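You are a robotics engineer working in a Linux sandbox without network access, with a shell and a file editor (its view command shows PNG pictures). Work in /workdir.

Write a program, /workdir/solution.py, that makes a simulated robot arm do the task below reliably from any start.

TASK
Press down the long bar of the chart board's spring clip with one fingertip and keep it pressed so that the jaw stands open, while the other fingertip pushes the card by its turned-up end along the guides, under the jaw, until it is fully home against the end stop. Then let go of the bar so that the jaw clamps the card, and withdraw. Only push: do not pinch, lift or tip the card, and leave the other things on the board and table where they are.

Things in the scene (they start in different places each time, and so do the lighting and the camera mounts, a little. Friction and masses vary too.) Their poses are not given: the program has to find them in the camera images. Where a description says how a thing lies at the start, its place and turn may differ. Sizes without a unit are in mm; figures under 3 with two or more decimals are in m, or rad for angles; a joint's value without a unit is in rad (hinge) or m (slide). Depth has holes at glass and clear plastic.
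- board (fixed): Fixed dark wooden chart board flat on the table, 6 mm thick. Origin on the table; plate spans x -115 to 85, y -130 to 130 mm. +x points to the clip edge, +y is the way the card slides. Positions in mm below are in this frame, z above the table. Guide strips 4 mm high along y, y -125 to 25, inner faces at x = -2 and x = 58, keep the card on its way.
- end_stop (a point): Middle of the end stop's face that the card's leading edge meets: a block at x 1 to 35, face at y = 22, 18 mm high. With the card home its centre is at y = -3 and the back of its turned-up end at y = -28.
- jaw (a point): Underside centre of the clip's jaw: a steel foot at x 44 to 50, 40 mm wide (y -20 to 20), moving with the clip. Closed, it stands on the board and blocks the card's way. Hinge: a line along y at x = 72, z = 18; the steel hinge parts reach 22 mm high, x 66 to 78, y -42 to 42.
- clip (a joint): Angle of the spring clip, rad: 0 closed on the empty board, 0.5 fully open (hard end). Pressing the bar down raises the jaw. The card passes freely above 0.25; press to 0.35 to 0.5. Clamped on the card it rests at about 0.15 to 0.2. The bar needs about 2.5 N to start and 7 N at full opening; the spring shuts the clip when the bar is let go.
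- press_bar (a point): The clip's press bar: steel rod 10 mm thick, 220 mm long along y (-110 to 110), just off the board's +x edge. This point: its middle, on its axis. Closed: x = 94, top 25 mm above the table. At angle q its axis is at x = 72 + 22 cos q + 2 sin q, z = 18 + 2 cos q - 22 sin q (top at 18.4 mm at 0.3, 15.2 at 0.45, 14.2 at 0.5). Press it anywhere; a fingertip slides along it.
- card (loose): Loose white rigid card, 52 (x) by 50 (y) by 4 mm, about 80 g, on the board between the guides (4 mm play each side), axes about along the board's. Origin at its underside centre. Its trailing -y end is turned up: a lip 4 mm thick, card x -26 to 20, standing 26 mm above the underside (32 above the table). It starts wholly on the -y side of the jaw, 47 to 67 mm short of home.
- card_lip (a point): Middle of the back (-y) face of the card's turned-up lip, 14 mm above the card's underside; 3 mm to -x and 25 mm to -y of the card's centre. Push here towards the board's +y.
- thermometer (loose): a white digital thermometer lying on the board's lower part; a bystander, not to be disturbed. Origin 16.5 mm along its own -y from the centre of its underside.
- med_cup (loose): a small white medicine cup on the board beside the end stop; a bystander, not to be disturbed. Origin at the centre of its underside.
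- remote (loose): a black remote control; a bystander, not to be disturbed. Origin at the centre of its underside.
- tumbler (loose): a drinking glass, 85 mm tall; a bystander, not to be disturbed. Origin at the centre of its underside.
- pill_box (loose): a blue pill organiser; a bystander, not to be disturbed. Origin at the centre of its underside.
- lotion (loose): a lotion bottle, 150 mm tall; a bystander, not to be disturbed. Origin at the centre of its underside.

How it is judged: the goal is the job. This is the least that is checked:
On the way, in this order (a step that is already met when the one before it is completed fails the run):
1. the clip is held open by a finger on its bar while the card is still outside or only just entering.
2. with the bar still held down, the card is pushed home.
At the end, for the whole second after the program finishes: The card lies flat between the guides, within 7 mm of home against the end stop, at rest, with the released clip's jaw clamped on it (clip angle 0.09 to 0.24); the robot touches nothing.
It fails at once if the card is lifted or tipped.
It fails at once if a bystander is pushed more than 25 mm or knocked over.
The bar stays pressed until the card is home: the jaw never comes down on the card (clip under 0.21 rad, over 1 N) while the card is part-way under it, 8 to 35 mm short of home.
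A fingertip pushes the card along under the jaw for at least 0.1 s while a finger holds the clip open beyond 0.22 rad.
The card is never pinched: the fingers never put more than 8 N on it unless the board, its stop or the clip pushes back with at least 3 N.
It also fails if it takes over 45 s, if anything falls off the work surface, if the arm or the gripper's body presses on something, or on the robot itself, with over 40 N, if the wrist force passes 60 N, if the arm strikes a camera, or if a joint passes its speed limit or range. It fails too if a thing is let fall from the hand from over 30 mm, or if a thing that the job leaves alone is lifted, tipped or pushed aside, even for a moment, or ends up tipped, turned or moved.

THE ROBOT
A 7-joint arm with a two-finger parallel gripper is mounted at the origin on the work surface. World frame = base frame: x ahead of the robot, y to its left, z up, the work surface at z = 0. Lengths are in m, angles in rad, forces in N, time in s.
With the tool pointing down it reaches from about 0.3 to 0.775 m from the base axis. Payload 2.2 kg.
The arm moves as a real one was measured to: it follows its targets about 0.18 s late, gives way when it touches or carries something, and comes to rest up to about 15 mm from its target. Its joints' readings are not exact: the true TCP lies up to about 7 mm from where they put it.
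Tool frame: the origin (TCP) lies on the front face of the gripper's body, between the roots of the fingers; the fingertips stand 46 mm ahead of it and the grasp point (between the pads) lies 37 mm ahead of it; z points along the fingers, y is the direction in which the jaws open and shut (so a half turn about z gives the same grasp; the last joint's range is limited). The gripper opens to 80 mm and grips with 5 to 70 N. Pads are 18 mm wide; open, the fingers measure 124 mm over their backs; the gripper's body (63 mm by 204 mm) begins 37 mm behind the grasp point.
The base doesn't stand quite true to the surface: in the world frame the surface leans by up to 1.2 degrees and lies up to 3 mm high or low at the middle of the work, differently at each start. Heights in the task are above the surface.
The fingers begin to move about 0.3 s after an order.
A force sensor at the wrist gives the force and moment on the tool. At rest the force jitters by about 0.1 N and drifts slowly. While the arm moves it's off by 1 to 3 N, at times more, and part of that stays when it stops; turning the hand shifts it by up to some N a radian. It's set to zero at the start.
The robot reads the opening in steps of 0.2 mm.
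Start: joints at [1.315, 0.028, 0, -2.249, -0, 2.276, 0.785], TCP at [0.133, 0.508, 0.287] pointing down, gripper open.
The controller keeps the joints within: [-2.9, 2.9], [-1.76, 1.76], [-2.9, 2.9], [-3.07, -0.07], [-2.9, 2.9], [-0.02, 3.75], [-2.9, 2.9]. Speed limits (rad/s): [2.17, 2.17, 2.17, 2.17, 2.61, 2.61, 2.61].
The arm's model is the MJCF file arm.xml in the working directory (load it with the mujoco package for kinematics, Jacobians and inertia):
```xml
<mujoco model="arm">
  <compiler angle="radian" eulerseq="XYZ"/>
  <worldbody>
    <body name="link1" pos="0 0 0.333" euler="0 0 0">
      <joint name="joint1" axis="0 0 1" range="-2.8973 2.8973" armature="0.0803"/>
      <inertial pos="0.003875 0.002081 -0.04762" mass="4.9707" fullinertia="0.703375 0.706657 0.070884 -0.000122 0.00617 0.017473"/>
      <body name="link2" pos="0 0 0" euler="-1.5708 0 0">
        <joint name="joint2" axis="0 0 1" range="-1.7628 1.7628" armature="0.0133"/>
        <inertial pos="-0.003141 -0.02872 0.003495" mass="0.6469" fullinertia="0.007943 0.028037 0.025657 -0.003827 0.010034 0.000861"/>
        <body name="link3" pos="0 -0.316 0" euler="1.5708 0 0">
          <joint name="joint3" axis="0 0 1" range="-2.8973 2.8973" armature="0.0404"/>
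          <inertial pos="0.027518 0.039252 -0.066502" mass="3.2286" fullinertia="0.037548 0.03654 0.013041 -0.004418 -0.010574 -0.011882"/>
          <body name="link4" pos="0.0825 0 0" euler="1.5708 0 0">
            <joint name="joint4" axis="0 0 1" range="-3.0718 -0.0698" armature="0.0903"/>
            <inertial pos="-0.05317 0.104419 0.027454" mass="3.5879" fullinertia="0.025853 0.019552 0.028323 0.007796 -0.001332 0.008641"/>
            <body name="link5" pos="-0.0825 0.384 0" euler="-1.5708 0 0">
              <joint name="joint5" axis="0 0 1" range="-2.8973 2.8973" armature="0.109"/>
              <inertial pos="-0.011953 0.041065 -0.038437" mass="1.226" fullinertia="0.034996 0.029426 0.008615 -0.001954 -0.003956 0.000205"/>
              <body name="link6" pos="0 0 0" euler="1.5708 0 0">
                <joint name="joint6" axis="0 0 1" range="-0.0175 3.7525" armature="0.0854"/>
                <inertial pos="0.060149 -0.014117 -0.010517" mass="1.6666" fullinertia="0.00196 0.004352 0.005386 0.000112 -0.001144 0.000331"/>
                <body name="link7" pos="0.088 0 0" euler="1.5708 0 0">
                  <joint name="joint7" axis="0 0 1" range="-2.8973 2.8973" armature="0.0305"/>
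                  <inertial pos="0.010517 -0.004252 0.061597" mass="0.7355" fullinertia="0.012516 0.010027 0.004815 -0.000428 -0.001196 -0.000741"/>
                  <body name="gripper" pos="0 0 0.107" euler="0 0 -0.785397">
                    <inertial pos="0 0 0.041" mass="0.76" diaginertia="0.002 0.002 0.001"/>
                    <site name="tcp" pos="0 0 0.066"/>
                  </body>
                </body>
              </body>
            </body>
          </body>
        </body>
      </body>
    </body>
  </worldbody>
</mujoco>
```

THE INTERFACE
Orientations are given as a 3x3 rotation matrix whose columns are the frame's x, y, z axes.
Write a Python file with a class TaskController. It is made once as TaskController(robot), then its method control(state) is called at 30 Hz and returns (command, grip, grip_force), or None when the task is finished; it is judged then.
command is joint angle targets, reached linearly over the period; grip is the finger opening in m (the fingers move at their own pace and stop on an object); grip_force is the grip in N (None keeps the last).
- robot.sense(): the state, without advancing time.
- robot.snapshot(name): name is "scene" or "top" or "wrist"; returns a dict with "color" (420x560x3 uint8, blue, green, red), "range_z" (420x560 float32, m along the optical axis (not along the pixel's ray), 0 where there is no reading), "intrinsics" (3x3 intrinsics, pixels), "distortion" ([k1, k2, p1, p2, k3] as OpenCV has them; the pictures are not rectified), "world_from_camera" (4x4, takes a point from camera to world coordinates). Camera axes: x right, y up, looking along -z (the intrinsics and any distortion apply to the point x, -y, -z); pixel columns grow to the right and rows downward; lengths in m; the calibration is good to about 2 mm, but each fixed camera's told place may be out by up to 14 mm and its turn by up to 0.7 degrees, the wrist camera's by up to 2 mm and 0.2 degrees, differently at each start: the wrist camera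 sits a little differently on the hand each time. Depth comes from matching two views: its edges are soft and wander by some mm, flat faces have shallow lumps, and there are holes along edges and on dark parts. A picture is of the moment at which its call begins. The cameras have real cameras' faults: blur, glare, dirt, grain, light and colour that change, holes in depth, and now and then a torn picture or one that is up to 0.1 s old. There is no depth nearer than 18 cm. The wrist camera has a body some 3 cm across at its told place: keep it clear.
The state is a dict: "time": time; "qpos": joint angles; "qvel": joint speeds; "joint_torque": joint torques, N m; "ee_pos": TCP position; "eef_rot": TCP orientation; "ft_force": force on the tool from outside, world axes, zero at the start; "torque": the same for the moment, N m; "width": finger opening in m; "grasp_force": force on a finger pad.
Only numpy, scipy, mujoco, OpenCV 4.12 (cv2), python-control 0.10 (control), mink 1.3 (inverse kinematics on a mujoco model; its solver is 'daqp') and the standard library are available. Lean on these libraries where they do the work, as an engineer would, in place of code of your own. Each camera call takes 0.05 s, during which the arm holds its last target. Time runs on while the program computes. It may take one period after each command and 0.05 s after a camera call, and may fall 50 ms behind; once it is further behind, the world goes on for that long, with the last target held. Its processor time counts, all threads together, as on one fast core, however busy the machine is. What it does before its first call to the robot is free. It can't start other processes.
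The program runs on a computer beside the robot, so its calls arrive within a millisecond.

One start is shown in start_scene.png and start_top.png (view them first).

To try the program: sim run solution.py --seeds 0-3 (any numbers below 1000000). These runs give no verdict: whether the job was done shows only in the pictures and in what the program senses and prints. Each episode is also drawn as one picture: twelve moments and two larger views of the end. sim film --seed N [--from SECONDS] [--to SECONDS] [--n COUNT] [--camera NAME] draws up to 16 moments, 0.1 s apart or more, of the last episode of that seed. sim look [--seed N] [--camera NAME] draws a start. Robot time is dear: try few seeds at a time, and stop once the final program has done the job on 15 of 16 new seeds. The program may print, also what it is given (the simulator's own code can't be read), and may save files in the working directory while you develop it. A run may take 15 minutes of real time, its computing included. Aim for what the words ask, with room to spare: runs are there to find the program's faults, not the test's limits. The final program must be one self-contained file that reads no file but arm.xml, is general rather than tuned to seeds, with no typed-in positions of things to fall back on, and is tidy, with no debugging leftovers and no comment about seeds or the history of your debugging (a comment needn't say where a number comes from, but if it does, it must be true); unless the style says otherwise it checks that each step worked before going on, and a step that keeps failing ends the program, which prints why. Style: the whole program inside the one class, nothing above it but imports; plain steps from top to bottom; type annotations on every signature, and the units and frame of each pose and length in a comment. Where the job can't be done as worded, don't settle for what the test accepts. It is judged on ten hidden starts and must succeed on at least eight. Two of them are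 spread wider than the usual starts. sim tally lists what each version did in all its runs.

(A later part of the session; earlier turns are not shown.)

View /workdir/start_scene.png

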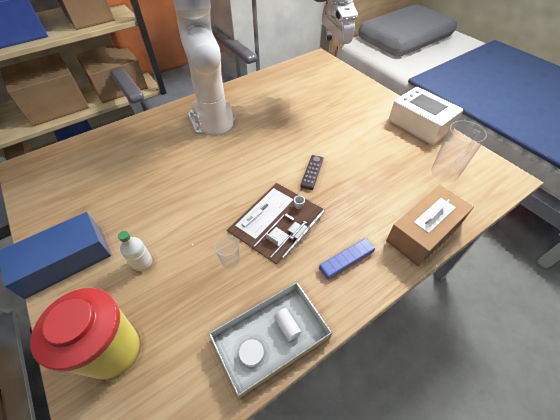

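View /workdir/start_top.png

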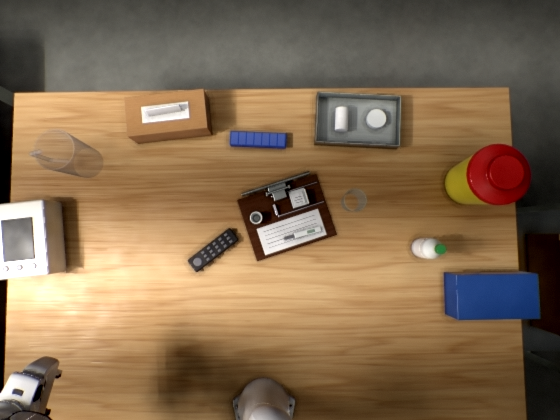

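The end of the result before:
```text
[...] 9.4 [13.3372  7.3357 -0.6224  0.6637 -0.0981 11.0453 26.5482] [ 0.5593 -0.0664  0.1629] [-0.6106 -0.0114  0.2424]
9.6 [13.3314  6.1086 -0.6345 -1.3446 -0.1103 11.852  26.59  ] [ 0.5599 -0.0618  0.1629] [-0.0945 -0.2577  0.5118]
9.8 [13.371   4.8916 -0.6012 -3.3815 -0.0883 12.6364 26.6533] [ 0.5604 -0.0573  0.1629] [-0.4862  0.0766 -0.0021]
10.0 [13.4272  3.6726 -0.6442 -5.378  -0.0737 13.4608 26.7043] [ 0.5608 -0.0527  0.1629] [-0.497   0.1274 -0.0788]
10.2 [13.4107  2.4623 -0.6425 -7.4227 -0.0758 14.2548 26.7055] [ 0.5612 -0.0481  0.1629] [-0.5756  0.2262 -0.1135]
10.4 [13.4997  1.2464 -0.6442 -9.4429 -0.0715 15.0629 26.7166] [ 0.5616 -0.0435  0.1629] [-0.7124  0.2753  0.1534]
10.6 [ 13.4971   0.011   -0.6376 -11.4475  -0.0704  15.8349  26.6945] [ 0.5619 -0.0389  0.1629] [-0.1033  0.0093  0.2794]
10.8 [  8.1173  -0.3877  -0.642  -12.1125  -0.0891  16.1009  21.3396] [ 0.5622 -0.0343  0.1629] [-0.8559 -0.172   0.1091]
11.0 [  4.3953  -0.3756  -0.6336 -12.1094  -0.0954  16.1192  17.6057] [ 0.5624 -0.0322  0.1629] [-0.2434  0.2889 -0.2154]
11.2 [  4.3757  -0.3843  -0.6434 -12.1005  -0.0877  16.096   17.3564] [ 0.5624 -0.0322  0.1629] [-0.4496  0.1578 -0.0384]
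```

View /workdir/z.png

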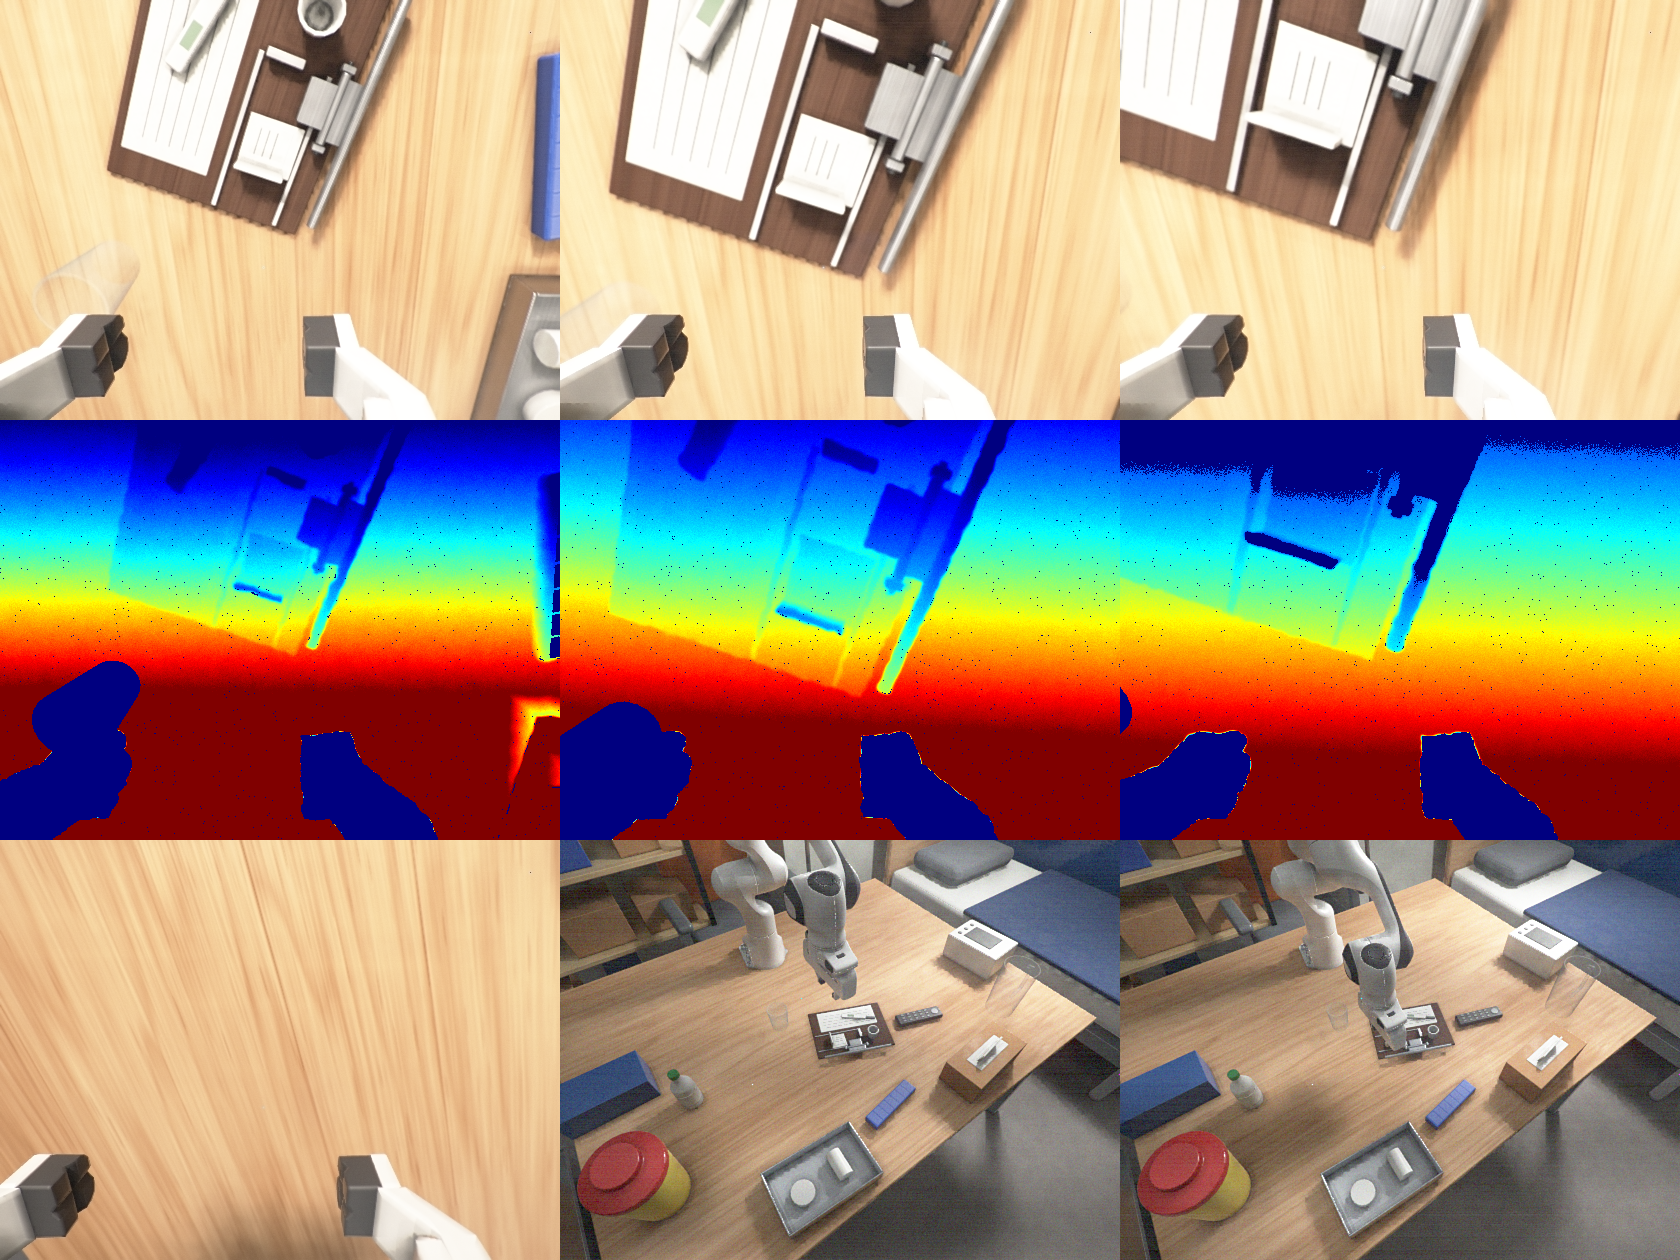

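```bash
cd /workdir; cat > an1.py <<'E'
import pickle,glob,cv2,numpy as np
import matplotlib; matplotlib.use('Agg'); import matplotlib.pyplot as plt
np.set_printoptions(precision=4,suppress=True,linewidth=200)
log,sn=pickle.load(open(sorted(glob.glob('data/ex*'))[-1],'rb'))
def cloud(a):
    v,u=np.mgrid[:420,:560]
    n=cv2.undistortPoints(np.float32(np.c_[u.ravel(),v.ravel()])[:,None],a['intrinsics'],np.array(a['distortion']))[:,0]
    z=a['range_z'].ravel(); P=np.c_[n[:,0]*z,-n[:,1]*z,-z]; T=a['world_from_camera']
    return (P@T[:3,:3].T+T[:3,3]),z>0
def proj(a,P):
    T=a['world_from_camera'];c=(P-T[:3,3])@T[:3,:3]*[1,-1,-1]
    return cv2.projectPoints(c,np.zeros(3),np.zeros(3),a['intrinsics'],np.array(a['distortion']))[0][:,0]
fig,ax=plt.subplots(2,3,figsize=(20,13)); ax=ax.ravel()
for i,k in enumerate(['top','w1','w2','w3']):
    a,st=sn[k];P,ok=cloud(a); m=ok&(abs(P[:,2])<.03)&(abs(P[:,0]-.5)<.3)&(abs(P[:,1])<.4)
    A=np.c_[P[:,:2]-[.55,0],np.ones(len(P))];m0=m.copy()
    for t in(.01,.005,.003,.002,.002):
        c=np.linalg.lstsq(A[m],P[m,2],rcond=None)[0];h=P[:,2]-A@c;m=m0&(abs(h)<t)
    print(k,c,h[m].std(),st['width'])
    s=ax[i].scatter(P[ok,0],P[ok,1],c=h[ok]*1000,s=3 if i else 12,vmin=-3,vmax=33,cmap='turbo');ax[i].set_xlim(.38,.72);ax[i].set_ylim(-.2,.14);ax[i].grid()
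plt.colorbar(s)
a,st=sn['w2'];ax[4].imshow(a['color'][...,::-1]);ax[5].imshow(a['color'][...,::-1])
for sg in(1,-1):
  w=st['width']/2
  for z in(.046,.028):
    B=np.array([[x,sg*y,z] for x,y in[(-.009,w),(.009,w),(.009,w+.01),(-.009,w+.01),(-.009,w)]])
    p=proj(a,B@st['eef_rot'].T+st['ee_pos']);ax[4].plot(*p.T,lw=1);ax[5].plot(*p.T,lw=1)
ax[4].set_xlim(30,160);ax[4].set_ylim(420,290);ax[5].set_xlim(270,400);ax[5].set_ylim(420,290)
plt.tight_layout();plt.savefig('z.png',dpi=90)
for st,c in log[-60::20]: print(st['joint_torque'],c-st['qpos'])
E
python3 an1.py
```

View /workdir/z.png

```text
top [-0.0024  0.0135  0.0087] 0.0011206609433899318 0.080456
w1 [ 0.009  -0.0079  0.0059] 0.000743436871207552 0.058081999999999995
w2 [-0.0004  0.0133  0.0094] 0.0011731080145625842 0.058081999999999995
w3 [ 0.0076 -0.0048  0.0054] 0.0006315651860390587 0.058081999999999995
[  0.1723 -35.5938   0.4494  18.0766   0.5608   2.5594   0.5146] [ 0.0133  0.0075 -0.0007  0.001  -0.0001  0.0109  0.0265]
[  0.1824 -35.6442   0.4741  17.6431   0.5389   2.5363   0.523 ] [ 0.0134  0.0035 -0.0006 -0.0057 -0.0001  0.0136  0.0267]
[  0.2221 -35.6964   0.4768  17.1815   0.5451   2.5205   0.5229] [ 0.0121 -0.0004 -0.0006 -0.0121 -0.0001  0.0161  0.0254]
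```

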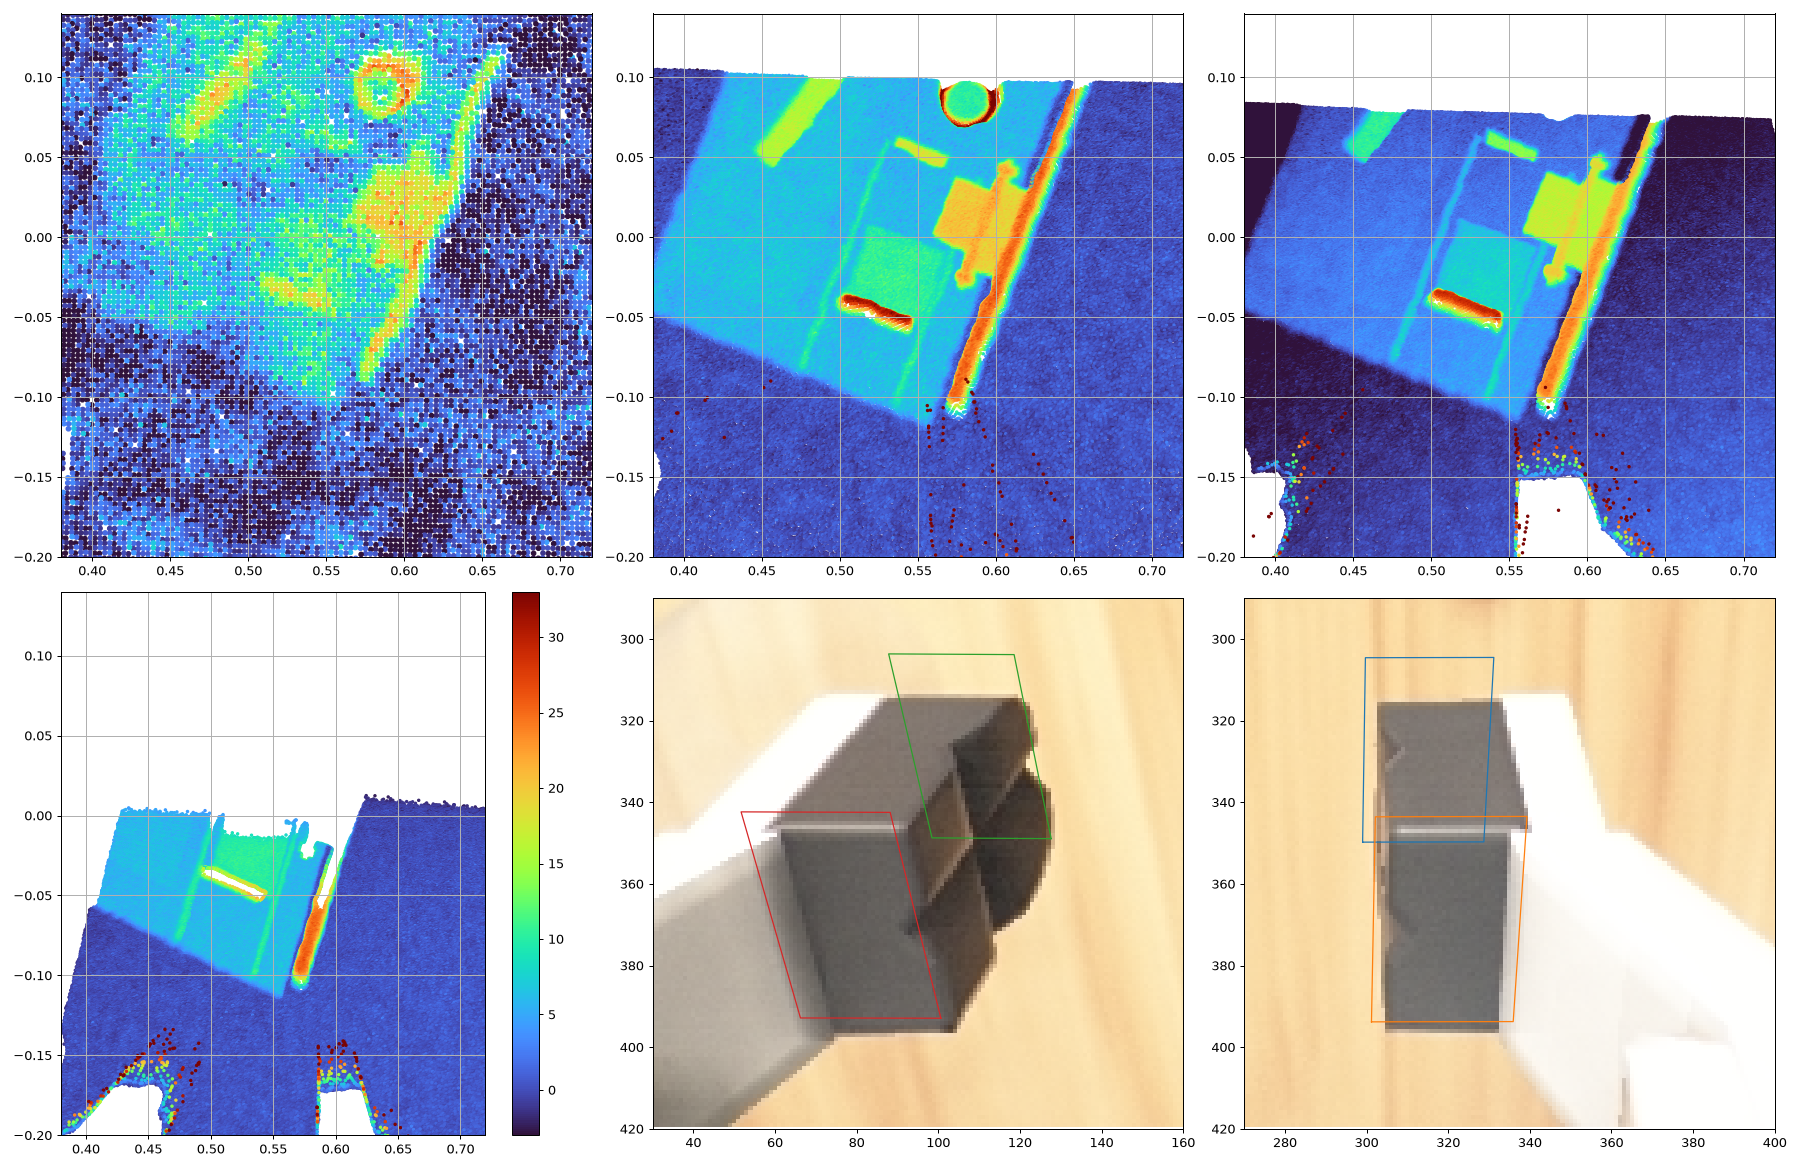

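```bash
cd /workdir; cat > solution.py <<'E'
from collections import deque
from typing import Any, Callable, Generator, Optional

import cv2
import mink
import mujoco
import numpy as np
from scipy.ndimage import map_coordinates
from scipy.optimize import least_squares
from scipy.spatial.transform import Rotation


class TaskController:
    """Holds the clip's bar down with one fingertip while the other pushes the card home.

    Lengths are in m, angles in rad, forces in N, times in s. Poses are 4x4 matrices.
    Frames: world (robot base); board (origin on the table, +x to the clip, +y the way the
    card slides); tips (tool axes, origin midway between the two fingertips).
    The finger on the bar is the "presser", the finger behind the card the "pusher".
    """

    Steps = Generator[np.ndarray, None, Any]  # yields one set of joint targets per period

    # Board and card: m, board frame.
    BAR_X = 0.093             # bar's axis, midway through its swing
    BAR_TOP_SHUT = 0.025      # bar's top, clip shut on the empty board
    BAR_TOP_OPEN = 0.0142     # bar's top, clip at its hard end
    PRESSER_MIN_Y = -0.103    # keeps nearly the whole pad on the bar
    CARD_HOME_Y = -0.003      # card's centre when home
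    CARD_HALF = 0.025         # card's centre to the back of its lip
    # Raised parts as (x0, x1, y0, y1, top): m, in the board's and the card's frame.
    BOARD_PARTS = ((-0.115, 0.085, -0.130, 0.130, 0.006),   # plate
                   (-0.006, -0.002, -0.125, 0.025, 0.010),  # guides
                   (0.058, 0.062, -0.125, 0.025, 0.010),
                   (0.001, 0.035, 0.022, 0.030, 0.018),     # end stop
                   (0.044, 0.072, -0.020, 0.020, 0.020),    # jaw
                   (0.072, 0.090, -0.030, 0.030, 0.020),    # lever
                   (0.068, 0.076, -0.042, 0.042, 0.022),    # hinge
                   (0.089, 0.099, -0.110, 0.110, 0.024))    # bar
    CARD_PARTS = ((-0.026, 0.026, -0.025, 0.025, 0.010),    # card
                  (-0.026, 0.020, -0.025, -0.021, 0.032))   # lip
    # The board from above as (x0, x1, y0, y1, brightness relative to the table): m, board frame.
    BOARD_SHADES = ((-0.115, 0.085, -0.130, 0.130, -1.0),   # dark plate
                    (-0.105, -0.020, -0.100, 0.100, 0.3),   # paper sheet
                    (0.044, 0.090, -0.030, 0.030, -0.2))    # clip

    # Hand: m, tool frame.
    TIP_AHEAD = 0.046         # TCP to the fingertips
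    PAD_HALF_WIDTH = 0.009
    PAD_MIDDLE = 0.005        # a pad's inner face to the middle of its tip
    GRIP_FORCE = 40.0         # N

    # Motion: m, board frame; heights are those of the fingertips.
    LOOK_FROM = (0.055, -0.060, 0.160)
    CLEAR_HEIGHT = 0.042      # above the card's lip
    LIP_GAP = 0.006           # between pusher and lip on the way down and up
    PRESS_FORCE = 11.0        # N, more than the spring gives: the clip is at its hard end
    STOP_FORCE = 4.0          # N on top of the sliding drag: the card has met something

    PERIOD = 1 / 30           # s
    LAG_STEPS = 6             # periods by which the arm follows its targets
    TRIES = 3

    def __init__(self, robot: Any) -> None:
        self.robot = robot
        model = mujoco.MjModel.from_xml_path("arm.xml")
        self.arm = mink.Configuration(model)
        self.reach = mink.FrameTask("tcp", "site", position_cost=1.0, orientation_cost=0.5)
        self.posture = mink.PostureTask(model, cost=[0, 0, 0.05, 0, 0, 0, 0])
        self.limits = [mink.ConfigurationLimit(model, min_distance_from_limits=0.05),
                       mink.VelocityLimit(model, {f"joint{i}": 1.6 for i in range(1, 8)})]
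        self.state = robot.sense()
        self.arm.update(np.array(self.state["qpos"]))
        self.posture.set_target(np.array(self.state["qpos"]))
        self.goal = self.tips()           # wanted pose of the tips, world frame
        self.past_goals = deque([self.goal] * self.LAG_STEPS, maxlen=self.LAG_STEPS)
        self.trim = np.zeros(6)           # integrated pose error: m and rad, world axes
        self.board = np.eye(4)            # board's pose, world frame
        self.card = np.zeros(3)           # card's x, y (m) and turn (rad), board frame
        self.clip_angle = 0.0             # rad, as last seen
        self.width = 0.056                # finger opening, m
        self.steps = self.job()

    def control(self, state: dict) -> Optional[tuple[np.ndarray, float, float]]:
        self.state = state
        try:
            return next(self.steps), self.width, self.GRIP_FORCE
        except StopIteration:
            print("Done: the card is home and clamped.")
        except RuntimeError as reason:
            print(f"Stopped: {reason}")
        return None

    # ------------------------------------------------------------------ the job

    def job(self) -> Steps:
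        self.find_board()
        yield from self.inspect()
        trouble = ""
        for _ in range(self.TRIES):
            if self.state["time"] > 31.0:
                break
            start_y = self.card[1] - self.CARD_HALF - self.LIP_GAP - self.PAD_HALF_WIDTH
            self.width = self.BAR_X - self.card[0] - 2 * self.PAD_MIDDLE
            yield from self.move(self.work_pose(start_y, self.CLEAR_HEIGHT), 1.6)
            yield from self.settle()
            held_z = yield from self.press_bar(start_y)
            if held_z is None:
                trouble = "the presser did not bring the bar to its hard end"
                yield from self.let_go(start_y)
                yield from self.inspect()
                continue
            end_y = yield from self.push_card(start_y, held_z)
            yield from self.move(self.work_pose(end_y - self.LIP_GAP, held_z), 0.6)
            yield from self.settle()
            yield from self.let_go(end_y - self.LIP_GAP)
            yield from self.inspect()
            short = self.CARD_HOME_Y - self.card[1]
            if short < 0.004 and 0.07 < self.clip_angle < 0.28:
                return
            trouble = f"the card is {short * 1000:.0f} mm short, the clip at {self.clip_angle:.2f} rad"
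        raise RuntimeError(trouble or "no time is left")

    def press_bar(self, y: float) -> Steps:
        """Presses to the clip's hard end. Gives the tip height (m, board frame) to hold, or None."""
        rest = self.force()
        z = self.CLEAR_HEIGHT
        while z > self.BAR_TOP_OPEN - 0.009:
            z -= (0.016 if z > self.BAR_TOP_OPEN + 0.004 else 0.008) * self.PERIOD
            yield self.servo(self.work_pose(y, z))
            load, height = (self.force() - rest)[2], self.tips_on_board()[2]
            if load > 4.0 and height > self.BAR_TOP_SHUT + 0.004:
                return None
            if load > self.PRESS_FORCE:
                if abs(height - self.BAR_TOP_OPEN) > 0.005:
                    return None
                held_z = height + 0.001
                yield from self.move(self.work_pose(y, held_z), 0.3)
                yield from self.hold(0.4)
                return held_z
        return None

    def push_card(self, y: float, z: float) -> Steps:
        """Pushes from pusher place y at tip height z until the card meets the end stop.

        Gives the pusher's y there. All in m, board frame.
        """
        home_y = self.CARD_HOME_Y - self.CARD_HALF - self.PAD_HALF_WIDTH
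        for _ in range(self.TRIES):
            drags = deque(maxlen=30)
            while y < home_y + 0.010:
                y += (0.022 if y < home_y - 0.008 else 0.008) * self.PERIOD
                yield self.servo(self.work_pose(y, z))
                drag, reached = -self.force()[1], self.tips_on_board()[1]
                if reached < home_y - 0.005:
                    drags.append(drag)
                    if drag > 20.0:
                        break
                elif drag > np.median(drags or [0.0]) + self.STOP_FORCE:
                    return reached
            y = self.tips_on_board()[1] - self.LIP_GAP
            yield from self.move(self.work_pose(y, z), 0.6)
            yield from self.settle()
        raise RuntimeError("the card does not reach the end stop; the bar is still held")

    def let_go(self, y: float) -> Steps:
        """Rises off the bar with the pusher at y (m, board frame)."""
        yield from self.move(self.work_pose(y, self.CLEAR_HEIGHT + 0.005), 1.4)
        yield from self.hold(0.2)

    def inspect(self) -> Steps:
        """Looks down from above the clip and measures the board, the card and the clip."""
        for _ in range(self.TRIES):
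            view = self.hand_pose(self.LOOK_FROM, 0.0)
            distance = np.linalg.norm(view[:3, 3] - self.goal[:3, 3])
            yield from self.move(view, 1.0 + 3.5 * distance)
            yield from self.hold(0.6)
            if self.measure([self.robot.snapshot("wrist") for _ in range(3)]):
                return
        raise RuntimeError("the wrist camera cannot make out the board and the card")

    # ------------------------------------------------------------------ motion

    def work_pose(self, y: float, z: float) -> np.ndarray:
        """Tips' pose (world) with the pusher at y and both tips at height z (m, board frame).

        The presser is over the bar; the hand turns a little if y is near the bar's end.
        """
        half_span = self.width / 2 + self.PAD_MIDDLE
        turn = np.arcsin(max(self.PRESSER_MIN_Y - y, 0.0) / (2 * half_span))
        return self.hand_pose((self.BAR_X - half_span * np.cos(turn), y + half_span * np.sin(turn), z), turn)

    def hand_pose(self, place: tuple[float, float, float], turn: float) -> np.ndarray:
        """Tips' pose (world) pointing down at place (m, board frame), opening along x turned by turn."""
        pose = self.planar_pose(place[0], place[1], turn)
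        pose[2, 3] = place[2]
        pose[:3, :3] = pose[:3, :3] @ np.array([[0, 1, 0], [1, 0, 0], [0, 0, -1]])
        return self.board @ pose

    def move(self, goal: np.ndarray, duration: float) -> Steps:
        """Takes the tips smoothly along a straight line to goal (world frame)."""
        start = self.goal
        change = self.pose_error(goal, start)
        for u in np.linspace(0, 1, round(duration / self.PERIOD) + 1)[1:]:
            yield self.servo(self.shifted(start, change * u ** 3 * (10 - 15 * u + 6 * u * u)))

    def hold(self, duration: float) -> Steps:
        yield from self.move(self.goal, duration)

    def settle(self) -> Steps:
        """Waits until the tips have stayed at their goal for a moment."""
        calm = 0
        for _ in range(90):
            yield self.servo(self.goal)
            error = self.pose_error(self.goal, self.tips())
            near = np.linalg.norm(error[:3]) < 0.0012 and np.linalg.norm(error[3:]) < 0.02
            calm = calm + 1 if near else 0
            if calm == 5:
                return
        if np.linalg.norm(error[:3]) > 0.003:
            raise RuntimeError("the arm does not reach its goal")

    def servo(self, goal: np.ndarray) -> np.ndarray:
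        """Joint targets for the tips' goal (world), with PI feedback against friction and give."""
        limit = np.repeat([0.004, 0.04], 3)
        error = np.clip(self.pose_error(self.past_goals[0], self.tips()), -limit, limit)
        self.trim = np.clip(self.trim + 3.0 * self.PERIOD * error, -8 * limit, 8 * limit)
        self.goal = goal
        self.past_goals.append(goal)
        tcp = self.shifted(goal, self.trim + 0.7 * error)
        tcp[:3, 3] -= self.TIP_AHEAD * tcp[:3, 2]
        self.reach.set_target(mink.SE3.from_matrix(tcp))
        speeds = mink.solve_ik(self.arm, [self.reach, self.posture], self.PERIOD, "daqp",
                               damping=1e-6, limits=self.limits)
        self.arm.integrate_inplace(speeds, self.PERIOD)
        return self.arm.q

    def tips(self) -> np.ndarray:
        """Measured pose of the tips, world frame."""
        pose = np.eye(4)
        pose[:3, :3] = self.state["eef_rot"]
        pose[:3, 3] = self.state["ee_pos"] + self.TIP_AHEAD * pose[:3, 2]
        return pose

    def tips_on_board(self) -> np.ndarray:
        """Measured place of the tips: m, board frame."""
        return self.into(self.board, self.tips()[:3, 3])

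    def force(self) -> np.ndarray:
        """Force on the hand: N, board axes."""
        return np.asarray(self.state["ft_force"]) @ self.board[:3, :3]

    # ------------------------------------------------------------------ seeing

    def find_board(self) -> None:
        """Finds the board roughly, by its dark plate and light sheet, in a fixed camera's picture."""
        cell = 0.004
        xs, ys = np.arange(0.15, 0.95, cell), np.arange(-0.5, 0.5, cell)  # m, world frame
        grid = np.stack([*np.meshgrid(xs, ys), np.full((len(ys), len(xs)), 0.006)], axis=-1)
        for camera in ("top", "top", "scene", "scene"):
            shot = self.robot.snapshot(camera)
            pixels = self.project(shot, grid.reshape(-1, 3)).reshape(len(ys), len(xs), 2)
            grey = cv2.cvtColor(shot["color"], cv2.COLOR_BGR2GRAY).astype(np.float32)
            plan = cv2.remap(grey, pixels, None, cv2.INTER_LINEAR, borderMode=cv2.BORDER_REPLICATE)
            score, place = self.search(plan, xs, ys, self.BOARD_SHADES, 0.165, np.radians(np.arange(-180, 180, 4)))
            if score > 0.55:
                self.board = self.planar_pose(*place)
                return
        raise RuntimeError("the fixed cameras do not show the board")

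    def measure(self, shots: list[dict]) -> bool:
        """Fits the board's and the card's relief to wrist depth pictures. Says whether they fit."""
        cloud = self.point_cloud(shots)
        points = self.into(self.board, cloud)
        cloud = cloud[(np.abs(points) < (0.20, 0.20, 0.06)).all(axis=1)]
        if len(cloud) < 5000:
            return False

        # Level the board frame on the bare table around the plate.
        points = self.into(self.board, cloud)
        table = points[(np.abs(points[:, 0] + 0.008) > 0.135) | (np.abs(points[:, 1]) > 0.155)][::5]
        if len(table) < 200:
            return False
        plane = least_squares(lambda p: table[:, :2] @ p[:2] + p[2] - table[:, 2],
                              [0, 0, np.median(table[:, 2])], loss="cauchy", f_scale=0.001).x
        board = self.board @ self.shifted(np.eye(4), np.array([0, 0, plane[2], plane[1], -plane[0], 0]))

        # The board: a search over its relief, then a fine fit without the card's lane.
        cell = 0.002
        xs = ys = np.arange(-0.2, 0.2, cell)
        relief = self.height_map(self.into(board, cloud), xs, ys)
        _, place = self.search(relief, xs, ys, self.BOARD_PARTS, 0.14, np.radians(np.arange(-10, 11, 2)))
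        board = board @ self.planar_pose(*place)
        x, y, _ = self.into(board, cloud).T
        lane = (x > 0.0) & (x < 0.056) & (y > -0.115) & (y < 0.018)
        fixed = (x > -0.015) & (x < 0.125) & (y > -0.16) & (y < 0.05) & ~lane
        board, board_fit = self.align(board, cloud[fixed], self.BOARD_PARTS, 0.0, 6)

        # The card: its lip is the only tall thing in the lane.
        points = self.into(board, cloud)
        x, y, z = points.T
        lane = (x > 0.0) & (x < 0.056) & (y > -0.125) & (y < 0.018) & ((y < -0.022) | (x < 0.040))
        lip = points[lane & (z > 0.025) & (z < 0.037)]
        if board_fit < 0.7 or len(lip) < 20:
            return False
        lip_x, lip_y, _ = np.median(lip, axis=0)
        card = self.planar_pose(lip_x + 0.003, lip_y + 0.023, 0.0)
        card, card_fit = self.align(card, points[lane & (np.abs(y - card[1, 3]) < 0.04)], self.CARD_PARTS, 0.006, 3)

        # The clip's angle follows from the height of the bar's crest.
        crest = z[(np.abs(x - 0.094) < 0.002) & (np.abs(y + 0.03) < 0.07)]
        if card_fit < 0.6 or len(crest) < 20:
            return False
        self.board = board
        self.card = np.array([card[0, 3], card[1, 3], np.arctan2(card[1, 0], card[0, 0])])
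        self.clip_angle = float((self.BAR_TOP_SHUT - np.median(crest)) / 0.022)
        return True

    def search(self, image: np.ndarray, xs: np.ndarray, ys: np.ndarray, parts: tuple, radius: float,
               turns: np.ndarray) -> tuple[float, tuple[float, float, float]]:
        """Best match of parts in a plan image over xs, ys (m): its score and x, y, turn in that frame."""
        cell = xs[1] - xs[0]
        half = round(radius / cell)
        pattern = self.draw(parts, 0.0, cell, half, cell)
        best = (-1.0, (0.0, 0.0, 0.0))
        for turn in turns:
            spin = cv2.getRotationMatrix2D((half, half), -np.degrees(turn), 1.0)
            scores = cv2.matchTemplate(image, cv2.warpAffine(pattern, spin, pattern.shape), cv2.TM_CCOEFF_NORMED)
            _, score, _, (column, row) = cv2.minMaxLoc(scores)
            best = max(best, (score, (xs[column + half], ys[row + half], turn)))
        return best

    def align(self, pose: np.ndarray, points: np.ndarray, parts: tuple, floor: float,
              freedoms: int) -> tuple[np.ndarray, float]:
        """Refines the pose of parts, standing on height floor (m), to points given in the same frame.

        3 freedoms are x, y and turn; 6 add height and lean. Also gives the share of points that fit.
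        """
        cell, half = 0.0005, 340
        relief = self.draw(parts, floor, cell, half, 0.0015)
        local = self.into(pose, points[::1 + len(points) // 8000])

        def nudge(values: np.ndarray) -> np.ndarray:
            change = np.zeros(6)
            change[[0, 1, 5, 2, 3, 4][:freedoms]] = values
            return self.shifted(np.eye(4), change)

        def misfit(values: np.ndarray) -> np.ndarray:
            x, y, z = self.into(nudge(values), local).T
            return map_coordinates(relief, [y / cell + half, x / cell + half], output=float, order=1,
                                   mode="nearest") - z

        fit = least_squares(misfit, np.zeros(freedoms), loss="soft_l1", f_scale=0.001, x_scale="jac", max_nfev=25)
        return pose @ nudge(fit.x), float(np.mean(np.abs(fit.fun) < 0.003))

    @staticmethod
    def draw(parts: tuple, floor: float, cell: float, half: int, blur: float) -> np.ndarray:
        """Plan image of parts about their origin, half cells to each side; cell and blur in m."""
        axis = np.arange(-half, half + 1) * cell
        image = np.full((len(axis), len(axis)), floor, np.float32)
        for x0, x1, y0, y1, value in parts:
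            cover_x = np.clip(np.minimum(axis - x0, x1 - axis) / cell + 0.5, 0, 1)
            cover_y = np.clip(np.minimum(axis - y0, y1 - axis) / cell + 0.5, 0, 1)
            image += np.outer(cover_y, cover_x) * (value - image)
        return cv2.GaussianBlur(image, (0, 0), blur / cell)

    @staticmethod
    def height_map(points: np.ndarray, xs: np.ndarray, ys: np.ndarray) -> np.ndarray:
        """Mean height (m) of points in the cells around xs, ys (m, same frame); 0 where unseen."""
        half = (xs[1] - xs[0]) / 2
        edges = (np.append(ys - half, ys[-1] + half), np.append(xs - half, xs[-1] + half))
        count, total = (cv2.GaussianBlur(np.histogram2d(points[:, 1], points[:, 0], edges, weights=w)[0], (0, 0), 1)
                        for w in (None, np.clip(points[:, 2], 0, 0.025)))
        return (total / np.maximum(count, 1e-3)).astype(np.float32)

    @staticmethod
    def point_cloud(shots: list[dict]) -> np.ndarray:
        """Points (m, world frame) from the median depth of pictures taken from one place."""
        shot = shots[len(shots) // 2]
        depth = np.median([s["range_z"] for s in shots], axis=0)
        rows, columns = np.nonzero(depth)
        rows, columns = rows[::3], columns[::3]
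        if len(rows) == 0:
            return np.empty((0, 3))
        rays = cv2.undistortPoints(np.stack([columns, rows], axis=1).astype(np.float32)[:, None],
                                   np.asarray(shot["intrinsics"]), np.asarray(shot["distortion"]))[:, 0]
        local = np.column_stack([rays[:, 0], -rays[:, 1], -np.ones(len(rays))]) * depth[rows, columns, None]
        pose = np.asarray(shot["world_from_camera"])
        return local @ pose[:3, :3].T + pose[:3, 3]

    def project(self, shot: dict, points: np.ndarray) -> np.ndarray:
        """Pixels (column, row) of points (m, world frame)."""
        local = self.into(np.asarray(shot["world_from_camera"]), points) * (1, -1, -1)
        pixels, _ = cv2.projectPoints(local, np.zeros(3), np.zeros(3), np.asarray(shot["intrinsics"]),
                                      np.asarray(shot["distortion"]))
        return pixels[:, 0].astype(np.float32)

    # ------------------------------------------------------------------ poses

    @staticmethod
    def planar_pose(x: float, y: float, turn: float) -> np.ndarray:
        """Pose at x, y (m), turned about z (rad)."""
        c, s = np.cos(turn), np.sin(turn)
        return np.array([[c, -s, 0, x], [s, c, 0, y], [0, 0, 1, 0], [0, 0, 0, 1]])

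    @staticmethod
    def into(frame: np.ndarray, points: np.ndarray) -> np.ndarray:
        """Points (m), given in the same frame as the pose `frame`, expressed in `frame`."""
        return (points - frame[:3, 3]) @ frame[:3, :3]

    @staticmethod
    def pose_error(goal: np.ndarray, pose: np.ndarray) -> np.ndarray:
        """Shift (m) and rotation vector (rad) from pose to goal, in their common frame."""
        turn = Rotation.from_matrix(goal[:3, :3] @ pose[:3, :3].T).as_rotvec()
        return np.concatenate([goal[:3, 3] - pose[:3, 3], turn])

    @staticmethod
    def shifted(pose: np.ndarray, change: np.ndarray) -> np.ndarray:
        """Pose after a shift (m) and a rotation vector (rad), both in the frame it is given in."""
        result = pose.copy()
        result[:3, 3] += change[:3]
        result[:3, :3] = Rotation.from_rotvec(change[3:]).as_matrix() @ pose[:3, :3]
        return result
E
cat > dbg_tail.py <<'E'

import pickle as _pk, time as _t
_Base=TaskController
class _R:
    def __init__(s,r): s.r=r; s.shots=[]
    def sense(s): return s.r.sense()
    def snapshot(s,n):
        a=s.r.snapshot(n); s.shots.append((n,a)); return a
class TaskController(_Base):
    def __init__(s,robot):
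        s.log=[];s.meas=[];s.extra=[];s.phase='';s.raw=robot
        super().__init__(_R(robot))
    def control(s,st):
        c=super().control(st)
        if c is None:
            f=f'data/run_{int(_t.time()*100)}.pkl'
            _pk.dump(dict(log=s.log,meas=s.meas,extra=s.extra,shots=[x for x in s.robot.shots if x[0]!='wrist']),open(f,'wb')); print(f)
        else: s.log.append(dict(st=dict(st),c=c[0].copy(),goal=s.goal,board=s.board,tips=s.tips(),trim=s.trim.copy(),phase=s.phase,w=s.width))
        return c
    def search(s,*a):
        r=super().search(*a); print('  search',round(r[0],2),np.round(r[1],3)); return r
    def align(s,*a):
        r=super().align(*a); s.fits.append(round(r[1],2)); return r
    def measure(s,shots):
        b=s.board;s.fits=[]; ok=super().measure(shots)
        print('  measure t=%.1f'%s.state['time'],ok,s.fits,'board',np.round(s.board[:3,3]*1000,1),'card',np.round(s.card*[1000,1000,57.3],1),'clip %.3f'%s.clip_angle)
        s.meas.append(dict(shots=shots,b0=b,board=s.board,card=s.card,ok=ok)); return ok
    def ex(s,k): s.extra.append((k,s.raw.snapshot('wrist'),dict(s.state),s.board))
    def press_bar(s,y):
        s.phase='press'; r=yield from super().press_bar(y); print('  press y=%.1f'%(y*1000),r); s.ex('pressed'); return r
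    def push_card(s,y,z):
        s.phase='push'; r=yield from super().push_card(y,z); print('  push end %.1f'%(r*1000)); s.phase='back'; return r
    def let_go(s,y):
        s.ex('backed'); s.phase='letgo'; yield from super().let_go(y); s.ex('free'); s.phase='up'
E
cat > off.py <<'E'
import pickle,glob,numpy as np,time
from solution import TaskController as T
log,sn=pickle.load(open(sorted(glob.glob('data/ex*'))[-1],'rb'))
class R:
    def sense(s): return log[0][0]
    def snapshot(s,n): return sn[n][0]
class C(T):
    def search(s,*a):
        r=super().search(*a); print(r); return r
    def align(s,*a):
        r=super().align(*a); print(r[1]); return r
c=C(R());t=time.process_time();c.find_board();print(time.process_time()-t);b=c.board
for k in('w1','w2','w3'):
    c.board=b;t=time.process_time();print(c.measure([sn[k][0]]),c.board[:3,3],np.arctan2(c.board[1,0],c.board[0,0]),c.board[:3,2],c.card,c.clip_angle,time.process_time()-t)
t=time.process_time();print(c.servo(c.goal)-log[0][0]['qpos'],time.process_time()-t)
E
python3 off.py
```

```text
(0.7257995009422302, (np.float64(0.5300000000000004), np.float64(0.04400000000000048), np.float64(-0.4188790204786391)))
0.061718027000000064
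(0.8090021014213562, (np.float64(0.0020000000000001683), np.float64(-0.011999999999999844), np.float64(0.03490658503988659)))
0.9269640210214257
0.912269548633185
True [0.52694247 0.03441054 0.00539373] -0.3779447038474929 [-0.01029458  0.00837792  0.99991191] [ 0.02963782 -0.05254307  0.02241917] 0.01685751940231489 0.1599682630000001
(0.7658923268318176, (np.float64(1.6653345369377348e-16), np.float64(-0.00799999999999984), np.float64(0.03490658503988659)))
0.9082474226804124
0.8802578018995929
True [0.52612028 0.03782413 0.00575873] -0.37671793217445787 [-0.00994866  0.00526044  0.99993667] [ 0.02981288 -0.05261416  0.01579756] 0.015403560831919424 0.24063384399999999
(0.4671945869922638, (np.float64(0.0020000000000001683), np.float64(-0.05999999999999989), np.float64(0.0)))
0.9588905398712234
False [0.53  0.044 0.   ] -0.4188790204786391 [0. 0. 1.] [ 0.02981288 -0.05261416  0.01579756] 0.015403560831919424 0.24104402599999997
[-4.37431568e-06 -4.06947521e-10 -1.89564305e-09 -5.40650635e-10
 -9.63615134e-06  7.33271222e-11  1.66259769e-06] 0.00884838599999993
```

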